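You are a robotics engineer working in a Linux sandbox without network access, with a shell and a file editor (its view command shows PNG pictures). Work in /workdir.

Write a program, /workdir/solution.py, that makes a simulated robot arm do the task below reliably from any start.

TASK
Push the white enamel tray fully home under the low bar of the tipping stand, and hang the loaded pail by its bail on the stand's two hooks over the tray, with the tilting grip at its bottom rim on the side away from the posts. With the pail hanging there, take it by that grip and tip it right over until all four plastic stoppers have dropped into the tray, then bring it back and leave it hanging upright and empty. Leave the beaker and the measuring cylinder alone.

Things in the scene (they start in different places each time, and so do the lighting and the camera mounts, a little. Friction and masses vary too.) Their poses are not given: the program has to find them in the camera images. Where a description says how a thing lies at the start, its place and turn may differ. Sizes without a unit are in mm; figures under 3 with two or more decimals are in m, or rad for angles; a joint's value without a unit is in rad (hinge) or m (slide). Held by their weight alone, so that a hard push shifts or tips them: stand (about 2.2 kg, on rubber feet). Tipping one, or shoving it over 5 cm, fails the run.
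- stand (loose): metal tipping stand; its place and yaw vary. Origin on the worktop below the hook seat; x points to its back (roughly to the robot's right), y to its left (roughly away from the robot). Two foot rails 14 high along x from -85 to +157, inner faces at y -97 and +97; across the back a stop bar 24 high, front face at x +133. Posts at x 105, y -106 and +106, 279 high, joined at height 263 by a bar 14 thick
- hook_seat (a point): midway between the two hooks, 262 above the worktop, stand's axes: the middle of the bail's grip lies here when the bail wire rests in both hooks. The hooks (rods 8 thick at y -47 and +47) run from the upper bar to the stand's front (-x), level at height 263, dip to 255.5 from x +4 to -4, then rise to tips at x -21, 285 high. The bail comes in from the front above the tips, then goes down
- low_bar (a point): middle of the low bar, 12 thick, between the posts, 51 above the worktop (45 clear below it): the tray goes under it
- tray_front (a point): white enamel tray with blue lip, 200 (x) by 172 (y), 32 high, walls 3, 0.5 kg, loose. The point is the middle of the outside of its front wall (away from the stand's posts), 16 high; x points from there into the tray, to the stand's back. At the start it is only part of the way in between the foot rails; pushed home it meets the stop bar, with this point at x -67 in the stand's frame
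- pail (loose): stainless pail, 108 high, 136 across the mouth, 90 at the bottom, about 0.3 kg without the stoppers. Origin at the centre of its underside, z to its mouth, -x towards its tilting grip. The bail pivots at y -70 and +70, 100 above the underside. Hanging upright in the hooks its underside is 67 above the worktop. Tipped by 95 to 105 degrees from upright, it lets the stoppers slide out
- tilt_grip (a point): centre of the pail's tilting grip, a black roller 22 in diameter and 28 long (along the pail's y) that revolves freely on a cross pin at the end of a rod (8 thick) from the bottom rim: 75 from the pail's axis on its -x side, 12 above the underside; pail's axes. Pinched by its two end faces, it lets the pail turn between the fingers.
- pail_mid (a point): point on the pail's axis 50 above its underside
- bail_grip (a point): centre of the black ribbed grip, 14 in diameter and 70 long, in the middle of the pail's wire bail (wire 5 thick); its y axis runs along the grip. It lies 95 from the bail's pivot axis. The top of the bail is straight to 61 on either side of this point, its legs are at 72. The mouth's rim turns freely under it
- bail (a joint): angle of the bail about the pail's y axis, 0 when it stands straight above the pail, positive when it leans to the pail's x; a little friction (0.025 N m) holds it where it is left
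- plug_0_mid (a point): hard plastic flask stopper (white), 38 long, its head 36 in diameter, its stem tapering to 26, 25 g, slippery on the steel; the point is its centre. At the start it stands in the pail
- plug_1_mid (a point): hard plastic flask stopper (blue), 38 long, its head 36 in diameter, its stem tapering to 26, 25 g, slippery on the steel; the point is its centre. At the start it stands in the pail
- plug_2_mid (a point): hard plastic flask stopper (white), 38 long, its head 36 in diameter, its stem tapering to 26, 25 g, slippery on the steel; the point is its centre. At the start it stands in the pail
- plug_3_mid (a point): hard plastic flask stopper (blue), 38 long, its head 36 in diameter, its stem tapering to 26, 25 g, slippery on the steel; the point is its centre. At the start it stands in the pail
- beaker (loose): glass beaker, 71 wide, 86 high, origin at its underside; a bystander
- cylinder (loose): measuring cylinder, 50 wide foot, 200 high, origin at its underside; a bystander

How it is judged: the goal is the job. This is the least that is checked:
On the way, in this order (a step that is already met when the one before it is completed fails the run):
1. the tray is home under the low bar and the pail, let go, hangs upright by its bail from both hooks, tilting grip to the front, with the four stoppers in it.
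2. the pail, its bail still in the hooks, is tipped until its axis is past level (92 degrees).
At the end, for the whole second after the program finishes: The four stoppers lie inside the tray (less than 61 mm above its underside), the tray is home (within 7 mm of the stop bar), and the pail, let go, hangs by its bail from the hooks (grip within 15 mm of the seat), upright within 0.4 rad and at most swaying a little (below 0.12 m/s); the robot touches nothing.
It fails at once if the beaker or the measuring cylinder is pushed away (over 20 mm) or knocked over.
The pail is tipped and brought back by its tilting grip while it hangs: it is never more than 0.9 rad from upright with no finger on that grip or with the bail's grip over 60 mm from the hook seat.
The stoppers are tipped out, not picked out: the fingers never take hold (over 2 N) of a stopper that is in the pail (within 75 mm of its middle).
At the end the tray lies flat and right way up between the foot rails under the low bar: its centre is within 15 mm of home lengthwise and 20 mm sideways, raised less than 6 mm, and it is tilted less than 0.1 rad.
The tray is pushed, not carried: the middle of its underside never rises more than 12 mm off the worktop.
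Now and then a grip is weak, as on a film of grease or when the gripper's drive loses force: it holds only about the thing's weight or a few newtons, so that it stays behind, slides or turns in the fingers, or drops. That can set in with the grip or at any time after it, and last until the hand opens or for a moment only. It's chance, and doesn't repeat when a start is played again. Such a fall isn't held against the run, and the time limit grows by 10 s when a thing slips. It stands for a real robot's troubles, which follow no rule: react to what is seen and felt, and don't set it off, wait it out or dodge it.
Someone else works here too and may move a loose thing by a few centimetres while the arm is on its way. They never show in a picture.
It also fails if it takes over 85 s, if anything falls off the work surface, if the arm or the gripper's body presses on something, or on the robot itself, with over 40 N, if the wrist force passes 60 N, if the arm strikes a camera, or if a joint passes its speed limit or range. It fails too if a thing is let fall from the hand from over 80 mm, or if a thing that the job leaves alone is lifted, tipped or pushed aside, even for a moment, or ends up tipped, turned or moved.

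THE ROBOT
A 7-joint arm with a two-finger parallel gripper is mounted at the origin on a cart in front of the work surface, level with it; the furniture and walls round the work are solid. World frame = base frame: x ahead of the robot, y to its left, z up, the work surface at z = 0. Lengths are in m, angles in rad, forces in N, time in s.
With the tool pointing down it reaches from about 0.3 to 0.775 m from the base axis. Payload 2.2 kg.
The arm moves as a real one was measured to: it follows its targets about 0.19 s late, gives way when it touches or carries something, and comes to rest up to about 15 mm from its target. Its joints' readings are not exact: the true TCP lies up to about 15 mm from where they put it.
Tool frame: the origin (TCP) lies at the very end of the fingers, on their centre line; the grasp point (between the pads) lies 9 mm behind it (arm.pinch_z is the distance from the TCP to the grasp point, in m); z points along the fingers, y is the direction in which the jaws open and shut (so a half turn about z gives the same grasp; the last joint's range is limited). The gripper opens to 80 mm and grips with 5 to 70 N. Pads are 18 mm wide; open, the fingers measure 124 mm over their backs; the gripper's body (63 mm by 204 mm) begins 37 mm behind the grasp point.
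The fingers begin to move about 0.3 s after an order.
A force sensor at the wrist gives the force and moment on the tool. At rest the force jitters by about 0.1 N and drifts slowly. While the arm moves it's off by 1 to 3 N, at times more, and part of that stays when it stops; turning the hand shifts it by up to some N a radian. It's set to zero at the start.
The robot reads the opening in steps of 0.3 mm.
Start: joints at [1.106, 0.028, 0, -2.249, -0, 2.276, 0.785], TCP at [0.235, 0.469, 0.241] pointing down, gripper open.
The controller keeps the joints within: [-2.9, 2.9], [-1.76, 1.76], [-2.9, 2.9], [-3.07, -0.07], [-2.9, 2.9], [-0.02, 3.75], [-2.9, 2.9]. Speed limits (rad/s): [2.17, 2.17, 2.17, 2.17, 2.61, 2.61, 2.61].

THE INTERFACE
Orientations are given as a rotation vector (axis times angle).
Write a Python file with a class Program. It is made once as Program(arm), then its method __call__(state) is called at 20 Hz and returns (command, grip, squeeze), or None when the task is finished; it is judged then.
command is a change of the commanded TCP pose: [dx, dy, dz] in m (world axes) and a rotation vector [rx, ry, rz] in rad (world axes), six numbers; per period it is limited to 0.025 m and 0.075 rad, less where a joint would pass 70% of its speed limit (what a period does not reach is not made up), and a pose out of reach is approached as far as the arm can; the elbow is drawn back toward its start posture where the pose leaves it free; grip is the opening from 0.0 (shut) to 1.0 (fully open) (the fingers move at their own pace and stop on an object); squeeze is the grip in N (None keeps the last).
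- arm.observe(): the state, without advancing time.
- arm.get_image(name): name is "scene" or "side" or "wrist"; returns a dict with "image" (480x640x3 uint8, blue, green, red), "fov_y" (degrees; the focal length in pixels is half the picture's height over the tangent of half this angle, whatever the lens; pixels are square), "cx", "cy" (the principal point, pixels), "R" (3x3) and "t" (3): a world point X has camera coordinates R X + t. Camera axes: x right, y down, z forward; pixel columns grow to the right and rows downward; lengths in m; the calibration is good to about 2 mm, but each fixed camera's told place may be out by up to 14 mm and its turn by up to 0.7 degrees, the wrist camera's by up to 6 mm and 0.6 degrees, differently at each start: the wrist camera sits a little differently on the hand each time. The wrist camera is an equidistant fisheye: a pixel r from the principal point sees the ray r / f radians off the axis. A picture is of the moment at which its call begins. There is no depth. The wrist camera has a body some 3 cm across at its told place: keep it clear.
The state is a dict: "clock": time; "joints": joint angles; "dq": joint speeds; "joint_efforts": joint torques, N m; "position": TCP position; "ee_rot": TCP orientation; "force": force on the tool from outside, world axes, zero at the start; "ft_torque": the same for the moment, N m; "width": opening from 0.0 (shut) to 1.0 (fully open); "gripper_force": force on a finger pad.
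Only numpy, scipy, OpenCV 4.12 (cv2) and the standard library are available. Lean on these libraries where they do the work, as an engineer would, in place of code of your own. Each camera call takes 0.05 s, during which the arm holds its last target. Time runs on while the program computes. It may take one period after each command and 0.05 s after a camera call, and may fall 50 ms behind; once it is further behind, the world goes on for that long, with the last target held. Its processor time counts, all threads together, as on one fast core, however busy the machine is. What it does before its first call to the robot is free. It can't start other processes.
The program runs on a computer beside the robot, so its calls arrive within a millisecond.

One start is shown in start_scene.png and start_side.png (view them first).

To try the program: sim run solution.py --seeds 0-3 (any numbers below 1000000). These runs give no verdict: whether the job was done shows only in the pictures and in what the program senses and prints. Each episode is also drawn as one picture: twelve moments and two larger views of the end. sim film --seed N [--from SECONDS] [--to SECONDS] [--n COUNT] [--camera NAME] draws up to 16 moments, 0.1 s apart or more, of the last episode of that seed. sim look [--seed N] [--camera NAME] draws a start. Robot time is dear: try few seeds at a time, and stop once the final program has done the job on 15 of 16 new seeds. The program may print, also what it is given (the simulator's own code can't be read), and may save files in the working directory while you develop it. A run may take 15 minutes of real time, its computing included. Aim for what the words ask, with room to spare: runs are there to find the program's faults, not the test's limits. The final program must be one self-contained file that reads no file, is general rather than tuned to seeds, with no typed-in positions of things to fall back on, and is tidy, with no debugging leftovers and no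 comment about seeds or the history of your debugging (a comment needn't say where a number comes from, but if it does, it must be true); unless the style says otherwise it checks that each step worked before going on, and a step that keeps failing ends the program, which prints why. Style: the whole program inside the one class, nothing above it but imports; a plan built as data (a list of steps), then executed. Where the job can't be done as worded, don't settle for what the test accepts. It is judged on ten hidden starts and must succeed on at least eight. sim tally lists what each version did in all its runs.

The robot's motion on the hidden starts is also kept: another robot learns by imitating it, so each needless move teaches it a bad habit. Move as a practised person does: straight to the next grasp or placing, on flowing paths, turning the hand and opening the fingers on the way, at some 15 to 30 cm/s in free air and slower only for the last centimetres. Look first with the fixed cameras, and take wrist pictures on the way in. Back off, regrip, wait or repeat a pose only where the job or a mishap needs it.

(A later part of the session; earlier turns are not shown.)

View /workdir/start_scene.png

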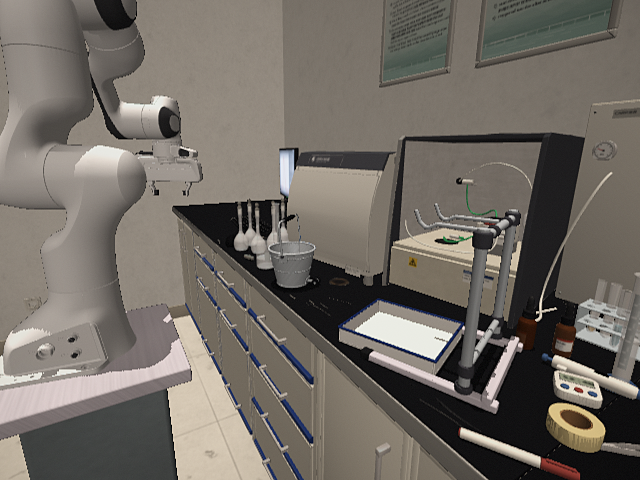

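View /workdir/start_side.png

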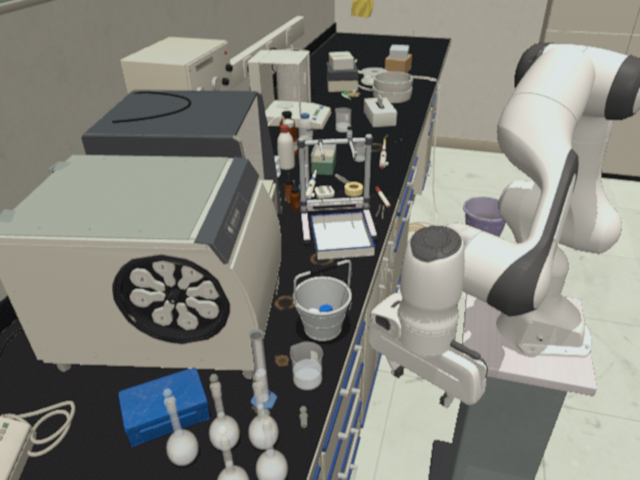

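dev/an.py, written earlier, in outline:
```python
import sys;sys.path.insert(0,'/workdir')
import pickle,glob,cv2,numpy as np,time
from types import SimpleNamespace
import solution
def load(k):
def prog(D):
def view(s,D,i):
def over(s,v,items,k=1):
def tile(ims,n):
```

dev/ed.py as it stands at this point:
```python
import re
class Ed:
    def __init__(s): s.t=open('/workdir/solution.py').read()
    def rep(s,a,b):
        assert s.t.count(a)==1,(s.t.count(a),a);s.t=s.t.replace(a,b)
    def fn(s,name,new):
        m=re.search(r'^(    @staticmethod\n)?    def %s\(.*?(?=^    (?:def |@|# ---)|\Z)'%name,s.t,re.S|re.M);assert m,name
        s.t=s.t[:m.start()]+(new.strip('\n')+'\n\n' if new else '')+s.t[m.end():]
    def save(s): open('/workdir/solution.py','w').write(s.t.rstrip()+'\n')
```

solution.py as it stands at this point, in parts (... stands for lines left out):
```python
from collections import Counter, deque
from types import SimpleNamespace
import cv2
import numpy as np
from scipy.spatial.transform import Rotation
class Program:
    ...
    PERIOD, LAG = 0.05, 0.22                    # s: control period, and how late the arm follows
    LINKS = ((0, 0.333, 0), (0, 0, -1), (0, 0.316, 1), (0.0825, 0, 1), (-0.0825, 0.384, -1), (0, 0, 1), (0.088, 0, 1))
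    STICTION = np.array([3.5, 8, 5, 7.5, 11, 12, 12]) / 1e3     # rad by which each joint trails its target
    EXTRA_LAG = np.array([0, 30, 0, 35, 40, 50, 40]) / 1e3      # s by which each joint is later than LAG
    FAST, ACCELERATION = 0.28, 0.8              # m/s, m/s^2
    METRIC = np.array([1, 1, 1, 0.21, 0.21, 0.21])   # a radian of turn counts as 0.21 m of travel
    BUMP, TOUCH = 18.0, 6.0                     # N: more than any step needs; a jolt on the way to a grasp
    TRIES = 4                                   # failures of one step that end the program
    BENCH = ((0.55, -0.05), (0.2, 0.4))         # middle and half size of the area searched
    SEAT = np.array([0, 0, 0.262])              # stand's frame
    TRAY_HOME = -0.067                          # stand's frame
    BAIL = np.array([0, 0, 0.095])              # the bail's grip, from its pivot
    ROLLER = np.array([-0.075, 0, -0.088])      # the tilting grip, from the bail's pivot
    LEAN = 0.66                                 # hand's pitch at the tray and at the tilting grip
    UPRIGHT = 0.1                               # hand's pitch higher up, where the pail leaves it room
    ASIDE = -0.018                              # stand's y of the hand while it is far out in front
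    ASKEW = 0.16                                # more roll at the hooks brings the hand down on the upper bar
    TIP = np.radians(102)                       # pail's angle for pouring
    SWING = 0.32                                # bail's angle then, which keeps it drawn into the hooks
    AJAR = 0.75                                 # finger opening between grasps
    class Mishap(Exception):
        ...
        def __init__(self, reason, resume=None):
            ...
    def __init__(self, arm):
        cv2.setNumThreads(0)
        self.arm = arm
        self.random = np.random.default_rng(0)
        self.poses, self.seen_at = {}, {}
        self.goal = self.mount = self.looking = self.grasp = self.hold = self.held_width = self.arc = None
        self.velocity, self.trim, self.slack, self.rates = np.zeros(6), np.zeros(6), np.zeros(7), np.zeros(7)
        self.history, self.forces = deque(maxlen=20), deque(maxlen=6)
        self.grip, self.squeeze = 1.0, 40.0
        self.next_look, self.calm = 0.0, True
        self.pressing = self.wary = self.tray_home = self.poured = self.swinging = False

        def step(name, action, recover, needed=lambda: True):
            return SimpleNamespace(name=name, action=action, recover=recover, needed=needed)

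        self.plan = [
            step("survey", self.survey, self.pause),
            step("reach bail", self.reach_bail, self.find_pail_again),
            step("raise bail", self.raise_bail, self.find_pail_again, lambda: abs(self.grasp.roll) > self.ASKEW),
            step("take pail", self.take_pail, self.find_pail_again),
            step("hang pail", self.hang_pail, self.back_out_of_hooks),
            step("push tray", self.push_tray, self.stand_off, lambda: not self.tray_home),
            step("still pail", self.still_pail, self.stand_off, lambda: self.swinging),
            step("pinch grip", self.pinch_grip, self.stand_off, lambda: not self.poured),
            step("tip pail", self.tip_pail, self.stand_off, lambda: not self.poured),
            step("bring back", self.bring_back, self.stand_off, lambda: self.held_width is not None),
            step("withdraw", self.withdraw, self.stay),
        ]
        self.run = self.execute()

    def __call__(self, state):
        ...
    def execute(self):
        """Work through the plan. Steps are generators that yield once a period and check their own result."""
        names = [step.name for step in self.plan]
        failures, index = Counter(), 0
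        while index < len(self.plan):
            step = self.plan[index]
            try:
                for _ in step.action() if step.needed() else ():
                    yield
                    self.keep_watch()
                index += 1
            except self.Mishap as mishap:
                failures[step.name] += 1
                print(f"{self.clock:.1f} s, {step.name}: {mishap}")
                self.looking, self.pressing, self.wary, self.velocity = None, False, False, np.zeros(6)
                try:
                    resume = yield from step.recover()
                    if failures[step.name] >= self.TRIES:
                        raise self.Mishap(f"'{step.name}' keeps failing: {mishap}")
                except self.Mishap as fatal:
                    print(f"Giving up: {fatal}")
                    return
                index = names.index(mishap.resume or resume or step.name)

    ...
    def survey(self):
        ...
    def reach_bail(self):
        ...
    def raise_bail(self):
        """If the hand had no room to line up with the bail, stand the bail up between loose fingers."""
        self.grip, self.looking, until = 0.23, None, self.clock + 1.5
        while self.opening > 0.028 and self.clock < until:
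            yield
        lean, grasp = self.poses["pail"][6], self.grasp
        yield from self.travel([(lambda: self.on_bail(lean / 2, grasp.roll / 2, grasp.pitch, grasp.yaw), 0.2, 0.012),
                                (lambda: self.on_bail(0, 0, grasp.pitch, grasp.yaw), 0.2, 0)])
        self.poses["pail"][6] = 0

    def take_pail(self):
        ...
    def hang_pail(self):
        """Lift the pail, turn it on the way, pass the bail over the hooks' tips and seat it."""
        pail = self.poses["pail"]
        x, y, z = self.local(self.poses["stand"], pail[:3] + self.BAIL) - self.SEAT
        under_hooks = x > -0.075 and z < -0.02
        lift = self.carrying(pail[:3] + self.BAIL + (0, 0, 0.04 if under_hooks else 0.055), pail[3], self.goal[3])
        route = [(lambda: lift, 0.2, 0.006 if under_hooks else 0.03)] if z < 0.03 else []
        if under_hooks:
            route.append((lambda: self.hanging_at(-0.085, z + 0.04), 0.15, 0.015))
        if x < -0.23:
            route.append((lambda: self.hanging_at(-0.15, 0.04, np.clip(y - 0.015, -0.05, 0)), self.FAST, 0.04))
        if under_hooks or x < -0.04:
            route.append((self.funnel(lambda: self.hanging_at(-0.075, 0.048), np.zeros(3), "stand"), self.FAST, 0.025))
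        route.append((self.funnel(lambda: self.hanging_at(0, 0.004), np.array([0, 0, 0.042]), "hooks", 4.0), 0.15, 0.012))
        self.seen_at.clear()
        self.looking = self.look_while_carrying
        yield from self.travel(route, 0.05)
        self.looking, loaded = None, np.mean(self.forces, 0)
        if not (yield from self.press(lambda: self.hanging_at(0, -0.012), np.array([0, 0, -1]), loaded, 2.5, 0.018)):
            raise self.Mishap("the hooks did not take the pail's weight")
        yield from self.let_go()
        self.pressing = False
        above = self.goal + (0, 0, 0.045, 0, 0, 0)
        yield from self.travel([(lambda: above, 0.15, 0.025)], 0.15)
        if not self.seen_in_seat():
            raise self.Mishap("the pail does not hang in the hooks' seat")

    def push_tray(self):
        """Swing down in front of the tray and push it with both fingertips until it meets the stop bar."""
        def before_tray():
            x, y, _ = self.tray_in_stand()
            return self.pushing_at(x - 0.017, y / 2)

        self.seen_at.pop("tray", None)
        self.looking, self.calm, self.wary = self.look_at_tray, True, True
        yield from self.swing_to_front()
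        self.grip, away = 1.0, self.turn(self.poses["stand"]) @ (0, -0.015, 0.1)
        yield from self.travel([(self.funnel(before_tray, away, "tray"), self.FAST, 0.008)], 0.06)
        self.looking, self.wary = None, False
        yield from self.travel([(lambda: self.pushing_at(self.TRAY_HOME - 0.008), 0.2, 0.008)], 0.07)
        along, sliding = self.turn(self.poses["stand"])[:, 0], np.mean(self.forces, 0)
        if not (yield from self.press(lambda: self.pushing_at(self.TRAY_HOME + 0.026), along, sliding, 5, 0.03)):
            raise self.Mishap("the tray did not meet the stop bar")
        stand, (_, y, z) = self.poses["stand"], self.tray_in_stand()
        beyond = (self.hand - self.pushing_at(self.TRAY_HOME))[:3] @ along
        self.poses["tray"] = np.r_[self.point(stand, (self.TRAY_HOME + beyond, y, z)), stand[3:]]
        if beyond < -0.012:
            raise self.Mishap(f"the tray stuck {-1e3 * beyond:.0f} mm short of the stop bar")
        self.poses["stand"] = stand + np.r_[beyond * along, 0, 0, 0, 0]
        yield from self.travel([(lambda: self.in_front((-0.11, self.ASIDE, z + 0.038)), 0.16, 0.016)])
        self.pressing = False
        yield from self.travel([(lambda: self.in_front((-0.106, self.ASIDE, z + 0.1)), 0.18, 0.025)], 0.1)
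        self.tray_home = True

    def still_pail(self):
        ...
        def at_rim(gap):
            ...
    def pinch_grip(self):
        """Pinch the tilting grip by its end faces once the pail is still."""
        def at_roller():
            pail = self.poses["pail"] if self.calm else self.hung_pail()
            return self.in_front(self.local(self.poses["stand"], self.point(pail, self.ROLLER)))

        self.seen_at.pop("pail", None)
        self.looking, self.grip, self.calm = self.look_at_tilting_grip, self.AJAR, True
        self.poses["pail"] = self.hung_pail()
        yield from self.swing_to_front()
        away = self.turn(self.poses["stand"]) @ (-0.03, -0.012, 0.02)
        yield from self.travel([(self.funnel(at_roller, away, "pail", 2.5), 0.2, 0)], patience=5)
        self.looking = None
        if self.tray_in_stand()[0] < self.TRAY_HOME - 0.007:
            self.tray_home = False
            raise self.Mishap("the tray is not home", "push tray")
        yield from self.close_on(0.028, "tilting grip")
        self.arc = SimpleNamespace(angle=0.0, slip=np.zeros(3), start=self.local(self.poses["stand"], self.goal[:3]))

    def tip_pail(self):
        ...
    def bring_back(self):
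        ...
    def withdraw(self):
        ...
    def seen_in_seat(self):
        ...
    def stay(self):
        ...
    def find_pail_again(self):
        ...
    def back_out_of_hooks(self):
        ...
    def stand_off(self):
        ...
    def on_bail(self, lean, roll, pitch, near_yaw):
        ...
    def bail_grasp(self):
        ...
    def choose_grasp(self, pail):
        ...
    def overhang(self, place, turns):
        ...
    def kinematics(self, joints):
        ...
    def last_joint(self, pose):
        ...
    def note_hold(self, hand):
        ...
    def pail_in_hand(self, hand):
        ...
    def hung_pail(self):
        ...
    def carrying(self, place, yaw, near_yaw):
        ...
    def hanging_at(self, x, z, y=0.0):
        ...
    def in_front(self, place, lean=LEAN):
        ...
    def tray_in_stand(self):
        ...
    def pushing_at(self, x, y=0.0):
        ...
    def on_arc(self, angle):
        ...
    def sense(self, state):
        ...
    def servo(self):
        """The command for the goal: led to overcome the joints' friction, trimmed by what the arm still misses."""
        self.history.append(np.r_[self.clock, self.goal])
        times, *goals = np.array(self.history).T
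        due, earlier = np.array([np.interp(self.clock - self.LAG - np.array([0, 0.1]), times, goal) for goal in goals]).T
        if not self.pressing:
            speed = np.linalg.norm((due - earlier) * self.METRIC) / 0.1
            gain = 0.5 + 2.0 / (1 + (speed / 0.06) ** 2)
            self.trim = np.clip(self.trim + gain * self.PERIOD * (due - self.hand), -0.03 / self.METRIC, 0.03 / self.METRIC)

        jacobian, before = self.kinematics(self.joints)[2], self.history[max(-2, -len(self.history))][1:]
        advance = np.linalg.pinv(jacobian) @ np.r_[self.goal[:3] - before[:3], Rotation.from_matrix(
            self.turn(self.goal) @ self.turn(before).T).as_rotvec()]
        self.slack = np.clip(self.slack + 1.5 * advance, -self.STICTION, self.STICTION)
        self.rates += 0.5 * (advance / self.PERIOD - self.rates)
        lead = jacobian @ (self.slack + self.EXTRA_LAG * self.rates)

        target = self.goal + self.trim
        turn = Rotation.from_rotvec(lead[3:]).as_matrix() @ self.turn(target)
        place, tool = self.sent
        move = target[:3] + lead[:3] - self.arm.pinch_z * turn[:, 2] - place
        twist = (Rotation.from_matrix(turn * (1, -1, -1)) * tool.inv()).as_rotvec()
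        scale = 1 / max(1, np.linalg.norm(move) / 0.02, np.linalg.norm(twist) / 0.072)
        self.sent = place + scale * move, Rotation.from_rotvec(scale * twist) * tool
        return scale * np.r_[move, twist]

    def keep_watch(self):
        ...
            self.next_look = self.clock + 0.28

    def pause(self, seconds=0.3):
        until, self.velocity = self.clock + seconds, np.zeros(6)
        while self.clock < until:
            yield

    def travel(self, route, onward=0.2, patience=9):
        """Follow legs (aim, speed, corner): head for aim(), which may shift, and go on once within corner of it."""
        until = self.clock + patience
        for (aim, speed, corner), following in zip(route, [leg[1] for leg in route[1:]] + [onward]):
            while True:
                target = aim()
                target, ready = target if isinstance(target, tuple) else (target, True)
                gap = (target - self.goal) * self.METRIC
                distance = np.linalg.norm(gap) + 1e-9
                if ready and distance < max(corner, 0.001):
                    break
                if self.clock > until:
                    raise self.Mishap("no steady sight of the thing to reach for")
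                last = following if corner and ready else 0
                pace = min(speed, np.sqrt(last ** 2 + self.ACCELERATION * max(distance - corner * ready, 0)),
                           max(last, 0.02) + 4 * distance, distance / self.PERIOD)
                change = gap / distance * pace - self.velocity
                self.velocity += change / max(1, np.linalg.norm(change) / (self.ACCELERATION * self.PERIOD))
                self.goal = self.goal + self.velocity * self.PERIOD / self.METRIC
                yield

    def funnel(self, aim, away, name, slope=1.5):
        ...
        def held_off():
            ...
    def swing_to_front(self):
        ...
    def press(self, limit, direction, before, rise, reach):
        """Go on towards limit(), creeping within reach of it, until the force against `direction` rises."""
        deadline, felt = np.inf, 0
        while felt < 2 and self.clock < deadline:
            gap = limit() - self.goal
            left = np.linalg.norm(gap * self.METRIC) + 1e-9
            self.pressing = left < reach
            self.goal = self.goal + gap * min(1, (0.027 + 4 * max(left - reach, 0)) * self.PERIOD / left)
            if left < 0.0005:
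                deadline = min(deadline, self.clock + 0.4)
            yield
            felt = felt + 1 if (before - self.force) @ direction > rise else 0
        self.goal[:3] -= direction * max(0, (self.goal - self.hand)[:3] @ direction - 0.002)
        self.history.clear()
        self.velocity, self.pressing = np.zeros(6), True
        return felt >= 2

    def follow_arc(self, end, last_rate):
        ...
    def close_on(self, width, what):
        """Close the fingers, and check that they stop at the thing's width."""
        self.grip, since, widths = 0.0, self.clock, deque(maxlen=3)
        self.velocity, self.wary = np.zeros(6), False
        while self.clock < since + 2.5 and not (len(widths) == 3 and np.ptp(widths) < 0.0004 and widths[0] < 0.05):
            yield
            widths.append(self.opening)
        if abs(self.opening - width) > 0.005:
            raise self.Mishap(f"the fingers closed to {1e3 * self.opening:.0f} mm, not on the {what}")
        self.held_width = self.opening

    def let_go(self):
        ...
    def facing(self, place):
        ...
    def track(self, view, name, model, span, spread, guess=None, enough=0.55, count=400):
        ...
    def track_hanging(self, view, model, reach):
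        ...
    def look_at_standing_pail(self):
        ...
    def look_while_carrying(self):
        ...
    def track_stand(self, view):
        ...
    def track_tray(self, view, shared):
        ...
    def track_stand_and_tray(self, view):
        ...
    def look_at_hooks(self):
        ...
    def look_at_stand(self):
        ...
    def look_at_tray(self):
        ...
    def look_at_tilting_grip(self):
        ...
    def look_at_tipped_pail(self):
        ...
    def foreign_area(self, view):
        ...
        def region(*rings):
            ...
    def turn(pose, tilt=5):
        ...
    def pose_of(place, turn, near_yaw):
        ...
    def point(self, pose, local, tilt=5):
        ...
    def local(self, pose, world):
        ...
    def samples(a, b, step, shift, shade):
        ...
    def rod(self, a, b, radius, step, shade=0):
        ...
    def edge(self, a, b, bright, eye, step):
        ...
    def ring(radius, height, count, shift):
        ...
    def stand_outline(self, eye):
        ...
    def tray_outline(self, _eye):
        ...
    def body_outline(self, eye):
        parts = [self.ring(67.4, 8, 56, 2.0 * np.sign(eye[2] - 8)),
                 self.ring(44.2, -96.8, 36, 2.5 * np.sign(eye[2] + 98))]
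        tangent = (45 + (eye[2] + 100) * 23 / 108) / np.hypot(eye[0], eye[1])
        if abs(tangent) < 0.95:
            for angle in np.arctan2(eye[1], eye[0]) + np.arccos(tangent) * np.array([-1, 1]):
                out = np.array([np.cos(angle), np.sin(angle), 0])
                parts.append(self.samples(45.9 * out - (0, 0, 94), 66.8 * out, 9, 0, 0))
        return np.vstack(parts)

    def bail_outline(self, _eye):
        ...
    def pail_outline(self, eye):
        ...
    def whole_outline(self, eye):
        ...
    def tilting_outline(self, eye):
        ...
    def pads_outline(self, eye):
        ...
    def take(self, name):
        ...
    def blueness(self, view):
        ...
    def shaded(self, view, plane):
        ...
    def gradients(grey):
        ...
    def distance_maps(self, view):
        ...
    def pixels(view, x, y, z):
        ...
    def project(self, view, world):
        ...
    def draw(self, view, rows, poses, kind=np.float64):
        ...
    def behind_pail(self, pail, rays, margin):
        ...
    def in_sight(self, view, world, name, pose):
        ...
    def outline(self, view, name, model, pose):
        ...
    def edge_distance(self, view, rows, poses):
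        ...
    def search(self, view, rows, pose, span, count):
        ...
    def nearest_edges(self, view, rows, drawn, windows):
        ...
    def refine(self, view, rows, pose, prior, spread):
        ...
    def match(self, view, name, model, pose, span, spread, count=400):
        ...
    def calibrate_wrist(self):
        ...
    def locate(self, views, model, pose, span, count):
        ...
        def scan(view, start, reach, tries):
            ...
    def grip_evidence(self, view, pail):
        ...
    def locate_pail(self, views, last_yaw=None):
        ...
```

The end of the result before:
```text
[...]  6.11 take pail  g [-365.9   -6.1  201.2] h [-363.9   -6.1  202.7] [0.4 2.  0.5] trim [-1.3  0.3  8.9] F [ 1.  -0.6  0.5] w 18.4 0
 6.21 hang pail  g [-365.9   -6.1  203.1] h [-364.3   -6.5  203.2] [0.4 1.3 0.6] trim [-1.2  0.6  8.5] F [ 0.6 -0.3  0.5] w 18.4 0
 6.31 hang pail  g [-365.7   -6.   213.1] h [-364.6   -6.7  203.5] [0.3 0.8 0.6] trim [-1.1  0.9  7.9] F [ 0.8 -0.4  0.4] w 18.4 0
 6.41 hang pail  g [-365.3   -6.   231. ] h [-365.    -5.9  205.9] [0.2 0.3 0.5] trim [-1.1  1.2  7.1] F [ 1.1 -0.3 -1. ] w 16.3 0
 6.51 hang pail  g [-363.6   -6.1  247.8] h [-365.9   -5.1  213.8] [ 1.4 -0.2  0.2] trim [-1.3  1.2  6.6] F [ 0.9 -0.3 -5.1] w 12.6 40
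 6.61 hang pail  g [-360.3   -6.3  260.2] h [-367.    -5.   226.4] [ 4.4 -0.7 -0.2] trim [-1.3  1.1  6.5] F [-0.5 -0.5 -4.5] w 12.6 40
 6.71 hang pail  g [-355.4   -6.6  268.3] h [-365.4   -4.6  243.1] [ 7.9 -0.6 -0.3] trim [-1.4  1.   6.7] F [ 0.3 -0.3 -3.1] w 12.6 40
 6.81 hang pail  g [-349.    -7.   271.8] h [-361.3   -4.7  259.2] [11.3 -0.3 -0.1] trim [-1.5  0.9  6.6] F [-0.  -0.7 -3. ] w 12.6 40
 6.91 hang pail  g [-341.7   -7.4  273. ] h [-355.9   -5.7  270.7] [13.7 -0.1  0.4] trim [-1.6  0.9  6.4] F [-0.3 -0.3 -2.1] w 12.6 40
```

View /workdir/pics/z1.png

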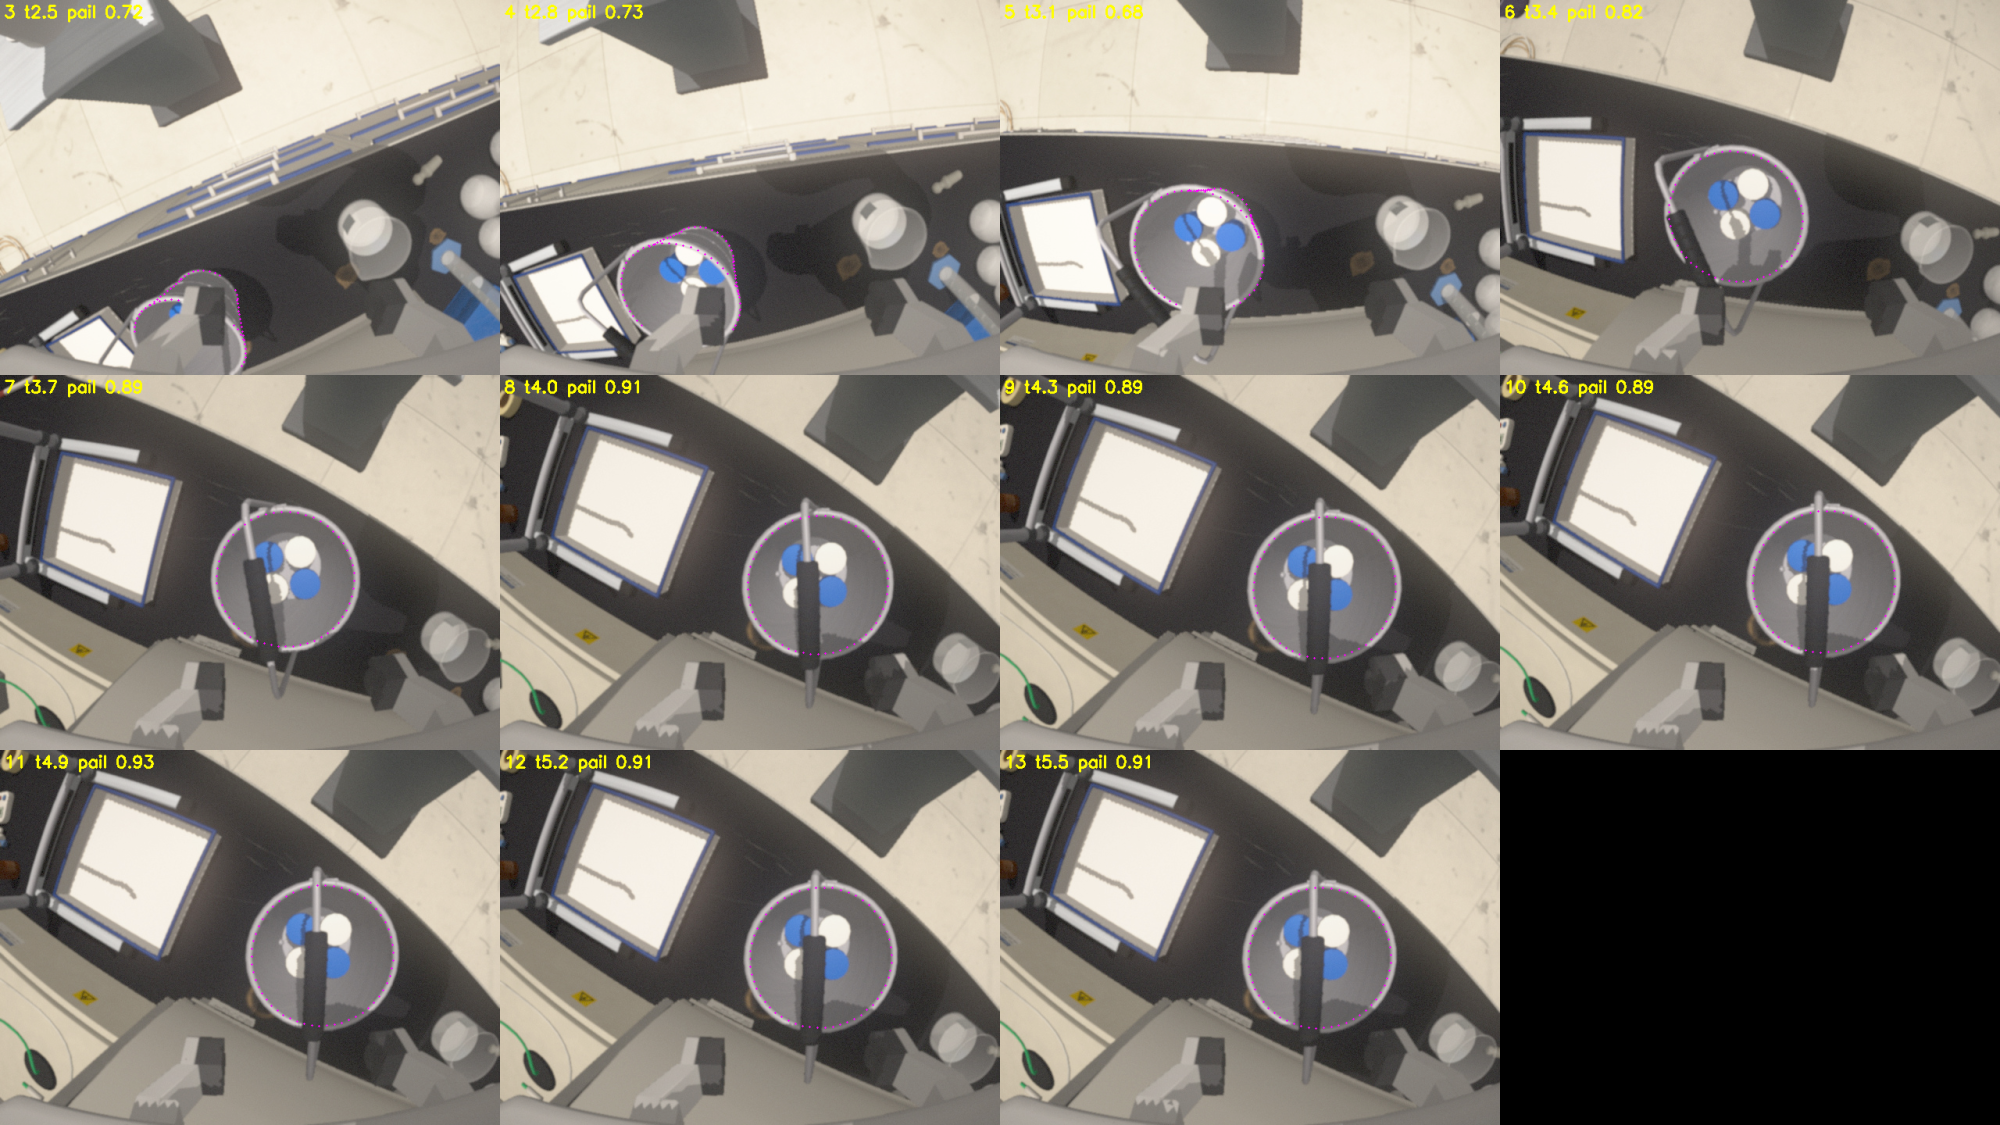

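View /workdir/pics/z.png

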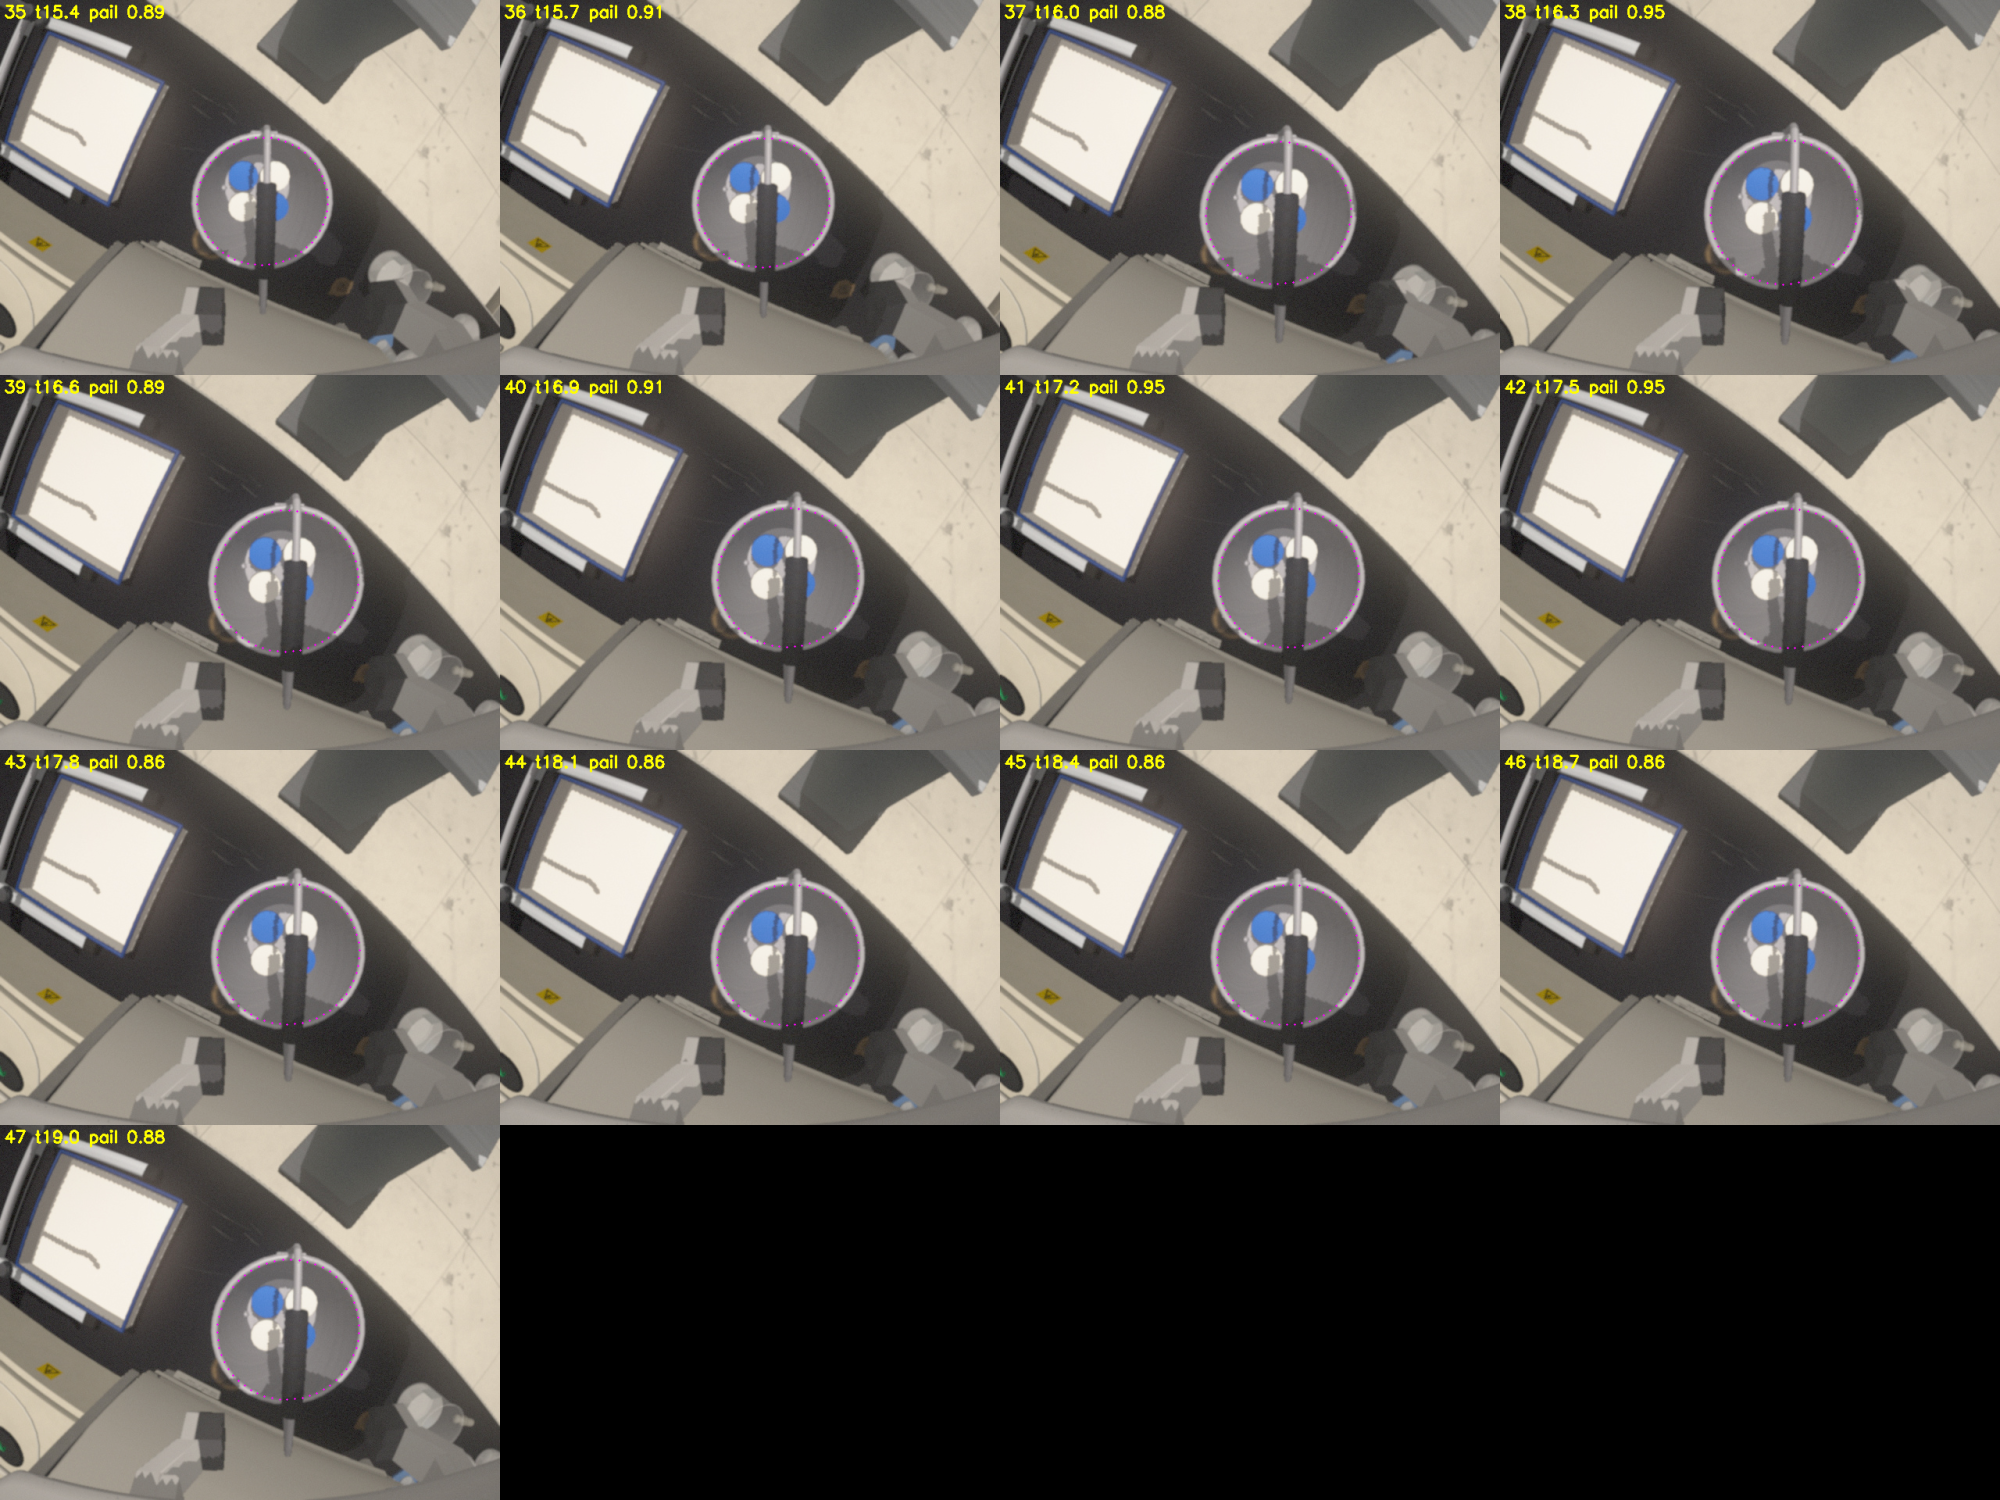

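```bash
cd /workdir/dev && cat > rim.py <<'E'
from an import *
import copy
runs=[load(f[-12:-4]) for f in sorted(glob.glob('/workdir/data/run_*.pkl'))]
# radial profile of edge strength at trusted poses
for D in runs:
    s=prog(D);P=[]
    for x in D['fits']:
        if x['model']=='pail_outline' and x['share']>.7 and x['phase'] in('reach bail','hang pail'):
            v=view(s,D,x['shot']);s.poses=x['poses'];s.opening=x['opening'];p=[]
            for sh in np.arange(-5,4.1,.5):
                rows=s.outline(v,'pail',lambda e:s.ring(67.4,8,56,sh),x['pose']);m,f=s.nearest_edges(v,rows,s.draw(v,rows,x['pose']),np.full(len(rows),3.));p.append((f&(abs(m)<.7)).mean())
            P.append(p)
    print(len(P),(100*np.mean(P,0)).round().astype(int))
print(np.arange(-5,4.1,.5))
E
python3 rim.py
```

```text
17 [ 1  4 38 49 38  8  0  1  1  0  5 11  6 21 77 19  3  2  1]
22 [ 0  1 15 51 44 23 17  7  0  2  5  5  3 21 82 21  2  3  1]
16 [ 6  8 20 29 34 28 12  3  2  3  7  7  7 28 65 23  8  8  6]
[-5.  -4.5 -4.  -3.5 -3.  -2.5 -2.  -1.5 -1.  -0.5  0.   0.5  1.   1.5  2.   2.5  3.   3.5  4. ]
```

```bash
cd /workdir/dev && cat > p9.py <<'E'
from ed import Ed
e=Ed()
e.rep('''        tangent = (45''','''        if eye[2] > 2 * np.hypot(eye[0], eye[1]) - 100 and 60 < eye[2] < 400:    # from close above, the rim has two edges
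            parts.append(self.ring(67.4, 8, 28, -3.3))
        tangent = (45''')
e.rep('''        while self.clock < since + 2.5 and not (len(widths) == 3 and np.ptp(widths) < 0.0004 and widths[0] < 0.05):
            yield
            widths.append(self.opening)
''','''        while self.clock < since + 0.55 or self.clock < since + 2.5 and np.ptp(widths) > 0.0004:
            yield
            widths.append(self.opening)
''')
e.rep('''        self.grip, self.looking, until = 0.23, None, self.clock + 1.5
        while self.opening > 0.028 and self.clock < until:
            yield
        lean, grasp = self.poses["pail"][6], self.grasp
''','''        self.grip, self.looking, self.trimming, until = 0.23, None, False, self.clock + 1.5
        while self.opening > 0.028 and self.clock < until:
            yield
        lean, grasp, self.trimming = self.poses["pail"][6], self.grasp, True
''')
e.t=e.t.replace('self.pressing = False','self.trimming = True').replace('if not self.pressing:','if self.trimming:').replace('self.pressing = left < reach','self.trimming = left >= reach').replace('self.velocity, self.pressing = np.zeros(6), True','self.velocity, self.trimming = np.zeros(6), False')
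e.rep('self.looking, self.pressing, self.wary, self.velocity = None, False, False,','self.looking, self.trimming, self.wary, self.velocity = None, True, False,')
e.rep('''        self.next_look, self.calm = 0.0, True
        self.pressing = self.wary''','''        self.next_look, self.calm, self.trimming = 0.0, True, True
        self.wary''')
e.rep('def travel(self, route, onward=0.2, patience=9):','def travel(self, route, onward=0.2):')
e.rep('''        until = self.clock + patience
''','''        until, waited = self.clock + 10, 0.0
''')
e.rep('''                if self.clock > until:
''','''                waited += self.PERIOD * (not ready and distance < 0.005)
                if waited > 2 or self.clock > until:
''')
e.rep(', patience=5)',')')
e.save()
E
python3 p9.py; grep -n pressing ../solution.py; cat > rp.py <<'E'
from an import *
import copy,collections
for f in sorted(glob.glob('/workdir/data/run_*.pkl')):
    D=load(f[-12:-4]);s=prog(D);print(f);seen=set();n=0
    s.poses=copy.deepcopy(D['log'][0]['poses']);s.clock=0;last=None
    for x in D['fits']:
        if x['shot'] in seen or x['name']!='pail' or x['phase']=='survey': continue
        seen.add(x['shot']);old=[y for y in D['fits'] if y['shot']==x['shot'] and y['name']=='pail']
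        if x['phase']=='reach bail':
            n+=1
            if n>11 and not 15<x['t']<16.5: continue
            if last and x['t']-last>.6: s.poses=copy.deepcopy(x['poses'])
            last=x['t'];s.hand=x['hand'];s.goal=s.hand;s.opening=x['opening'];s.arm.get_image=lambda n:D['shots'][x['shot']][2];s.facing=lambda p:True
            sh=[];m=solution.Program.match
            s.match=lambda *a:(sh.append(m(s,*a)),sh[-1])[1];s.look_at_standing_pail();del s.match
            print(' %.1f'%x['t'],'bail' in s.seen_at,fmt(s.poses['pail']),' '.join('%.2f'%r[1] for r in sh),' old',' '.join('%.2f'%y['share'] for y in old))
        elif x['phase'] in('hang pail','withdraw','tip pail'):
            t=copy.copy(s);t.poses=x['poses'];t.opening=x['opening'];t.goal=x['hand'];v=view(t,D,x['shot']);r=t.match(v,'pail',getattr(t,x['model']),x['guess'],0,x['spread'])
            print(' %.1f %s %.2f->%.2f'%(x['t'],x['phase'][:4],x['share'],r[1]),(r[0]-x['pose'])[:3]*1e3,end=';')
    print()
E
python3 rp.py
```

```text
/workdir/data/run_25306459.pkl
 2.4 False  543.6   92.3   91.2 |  132.4    0.2    0.1   -8.6 0.20 0.77  old 0.27 0.81
 2.7 False  526.8  100.0  114.0 |  132.4   -0.0    1.5   -8.6 0.58 0.87  old 0.57 0.61
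 3.0 False  526.6   98.3  114.0 |  132.4   -0.4    2.0   -8.6 0.71 0.71  old 0.63 0.69
 3.3 True  526.8   96.7  111.7 |  136.0   -0.1    2.8   -9.4 0.76 0.76 0.54 0.58 0.68  old 0.55 0.87 0.52 0.52
 3.6 True  526.8   95.1  111.8 |  135.0    0.3    2.7   -8.8 0.82 0.66 0.66 0.75  old 0.89 0.63 0.65 0.76
 3.9 True  526.4   95.2  108.9 |  134.4   -0.1    2.2   -8.7 0.90 0.82 0.88  old 0.89 0.81 0.89
 4.2 True  524.8   97.5  106.0 |  134.5   -0.4    1.9   -8.9 0.88 0.87 0.88  old 0.87 0.87 0.86
 4.5 True  523.6   99.3  106.1 |  134.3   -0.4    1.7   -8.9 0.86 0.83 0.85  old 0.83 0.85 0.82
 9.1 hang 0.78->0.79 [-0.  -0.2  0.1]; 9.4 hang 0.80->0.82 [-0.1 -0.2  0.1]; 9.7 hang 0.82->0.82 [-0.2 -0.   0. ]; 10.0 hang 0.72->0.78 [-0.2  0.  -0.1]; 10.3 hang 0.77->0.82 [-0.3  0.1 -0. ]; 10.6 hang 0.75->0.81 [-0.3  0.1 -0.1]; 10.9 hang 0.81->0.78 [-0.3 -0.1 -0. ]; 11.2 hang 0.77->0.77 [-0.1  0.2  0. ]; 12.4 hang 0.48->0.39 [-0.2  1.3  2.1]; 20.6 tip  0.66->0.72 [ 0.7 -0.8  2.7]; 20.9 tip  0.70->0.70 [ 0.2 -0.1 -0.7]; 21.2 tip  0.83->0.85 [ 0.   0.4 -0.5]; 21.5 tip  0.73->0.79 [ 0.2 -0.7  1.1]; 21.8 tip  0.77->0.74 [-0.3  1.3 -1.3]; 22.1 tip  0.77->0.78 [ 0.2  0.2 -0.2]; 22.4 tip  0.77->0.77 [ 0.1  0.1 -0. ]; 22.7 tip  0.76->0.76 [ 1.5 -0.6 -1.1]; 23.0 tip  0.73->0.73 [ 0.  -0.1 -0. ]; 27.2 with 0.78->0.79 [-0. -0. -0.];
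/workdir/data/run_25311463.pkl
 2.5 False  535.8   46.1   99.5 |  128.3    0.2    0.4   -8.6 0.25 0.67  old 0.22 0.72
 2.8 False  533.6   47.0  102.5 |  128.3    0.6    0.8   -8.6 0.71 0.73  old 0.73 0.71
 3.1 True  528.8   47.9  112.7 |  131.9    0.5    1.9   -3.9 0.86 0.64 0.64 0.85  old 0.68 0.68 0.47 0.41
 3.4 True  529.4   45.9  110.8 |  128.7    0.5    2.2   -5.2 0.80 0.64 0.85 0.87  old 0.64 0.82 0.54 0.42
 3.7 True  529.3   44.6  109.8 |  129.0    0.5    2.1   -5.4 0.87 0.79 0.79 0.82  old 0.68 0.89 0.53 0.53
 4.0 True  529.0   44.4  109.0 |  129.2    0.3    2.0   -5.6 0.90 0.85 0.86  old 0.64 0.91 0.47 0.42
 4.3 True  529.0   44.6  108.8 |  129.3    0.2    2.1   -5.6 0.90 0.74 0.74 0.83  old 0.89 0.16 0.44
 4.6 True  529.0   44.7  108.9 |  129.3    0.1    2.2   -5.6 0.90 0.65 0.65 0.81  old 0.89 0.26 0.35
 4.9 True  529.0   44.7  108.9 |  129.2    0.2    2.1   -5.6 0.89 0.71 0.71 0.82  old 0.93 0.23 0.34
 5.2 True  529.0   44.8  108.8 |  129.2    0.2    2.0   -5.6 0.89 0.73 0.73 0.82  old 0.91 0.21 0.32
 5.5 True  529.0   44.8  108.9 |  129.2    0.3    2.0   -5.6 0.89 0.65 0.65 0.81  old 0.91 0.27 0.37
 15.4 True  529.1   42.4  108.9 |  128.9    0.0    0.6   -1.0 0.12 0.88 0.68 0.65 0.78  old 0.12 0.89 0.34 0.32
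 15.7 True  529.0   42.6  108.7 |  128.8    0.0    1.0   -1.0 0.88 0.63 0.65 0.75  old 0.91 0.31 0.34
 16.0 True  529.0   44.1  108.1 |  129.2   -0.0    1.4   -1.0 0.87 0.61 0.61 0.77  old 0.88 0.37 0.35
 16.3 True  528.9   44.4  108.1 |  129.3    0.1    1.6   -1.1 0.89 0.71 0.71 0.79  old 0.95 0.32 0.37
 40.5 hang 0.73->0.75 [ 0.1 -0.1  0.3]; 40.8 hang 0.74->0.75 [ 0.  -0.1  0.2]; 41.1 hang 0.79->0.77 [ 0.  -0.1  0.1]; 41.4 hang 0.75->0.74 [-0.  -0.2  0.3]; 41.7 hang 0.79->0.76 [ 0.  -0.1  0.1]; 42.0 hang 0.76->0.76 [-0.  -0.1  0.1]; 42.3 hang 0.69->0.69 [ 0.1 -0.1  0.2]; 42.6 hang 0.72->0.68 [-0.  -0.2  0.4]; 43.7 hang 0.49->0.37 [-1.2  2.   3.5]; 51.6 tip  0.69->0.67 [ 0.1 -0.  -1.5]; 51.9 tip  0.69->0.68 [ 0.2 -1.2  0.6]; 52.2 tip  0.68->0.68 [ 0.   0.2 -0.2]; 52.5 tip  0.79->0.81 [ 0.  -0.   0.1]; 52.8 tip  0.77->0.77 [ 0.1  0.  -0. ]; 53.1 tip  0.71->0.68 [ 0.  -0.  -0.1]; 53.4 tip  0.77->0.77 [-0.1 -0.1  0. ]; 53.7 tip  0.73->0.76 [ 0.  -0.1 -0.1]; 54.0 tip  0.75->0.74 [-0.1  0.4  0.1]; 58.1 with 0.72->0.72 [-0.1  0.1  0.3];
/workdir/data/run_25464340.pkl
 1.7 False  508.8   96.5  112.2 |   76.2   -0.5    0.2  -22.9 0.45 0.95  old 0.46 0.94
 2.0 False  508.2   94.4  111.4 |   76.2   -0.5    0.6  -22.9 0.97  old 0.97
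 2.3 False  507.4   91.9  110.4 |   76.2   -0.7    0.7  -22.9 0.90  old 0.90
 2.6 False  506.6   89.0  108.9 |   76.2   -1.1    0.9  -22.9 0.87  old 0.86
 2.9 True  506.3   85.7  107.2 |   74.1   -0.8    1.3  -20.5 0.79 0.87 0.40 0.88 0.81  old 0.82 0.43 0.88 0.85
 3.2 True  505.4   84.2  105.9 |   74.0   -0.8    1.3  -20.4 0.71 0.80 0.73 0.73 0.74  old 0.81 0.73 0.73 0.79
 3.5 True  505.0   85.6  104.5 |   74.6   -0.7    1.2  -20.6 0.70 0.72 0.79 0.76 0.72  old 0.69 0.71 0.73 0.74 0.77
 3.8 True  505.1   87.8  104.4 |   74.5   -0.5    1.2  -20.8 0.69 0.66 0.79 0.79 0.75  old 0.72 0.64 0.83 0.76
 7.2 hang 0.84->0.83 [-0.  -0.2  0.2]; 7.5 hang 0.89->0.88 [-0.1 -0.2  0.2]; 7.8 hang 0.82->0.84 [-0.2 -0.1  0.4]; 8.1 hang 0.86->0.87 [-0.2 -0.1  0.1]; 8.4 hang 0.87->0.82 [-0.2 -0.1  0. ]; 8.7 hang 0.81->0.79 [-0.2 -0.1  0.1]; 9.0 hang 0.79->0.81 [-0.   0.5  0.5]; 9.3 hang 0.79->0.79 [0.1 0.3 0.3]; 10.3 hang 0.71->0.63 [-0.3 -0.1 -0.2]; 18.6 tip  0.78->0.78 [ 0.3 -0.3  1.1]; 18.9 tip  0.79->0.79 [ 0. -0.  0.]; 19.1 tip  0.79->0.79 [0. 0. 0.]; 19.4 tip  0.78->0.78 [ 0.  -0.   0.1]; 23.3 with 0.72->0.72 [ 0. -0.  0.]; 28.1 tip  0.83->0.81 [ 0.1  0.  -0.1]; 28.4 tip  0.79->0.79 [-0. -0. -0.]; 28.7 tip  0.78->0.78 [-0.  0.  0.]; 29.0 tip  0.82->0.81 [-0.  -0.1  0.2]; 29.3 tip  0.80->0.79 [ 0.  -0.3 -0. ]; 29.6 tip  0.83->0.84 [ 0.1 -0.  -0.1]; 29.9 tip  0.74->0.76 [-0.1  0.1  0.1]; 30.2 tip  0.75->0.78 [0.  0.2 0.1]; 30.5 tip  0.77->0.75 [ 0.1 -0.1 -0.1]; 34.5 with 0.79->0.79 [ 0. -0.  0.];
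```

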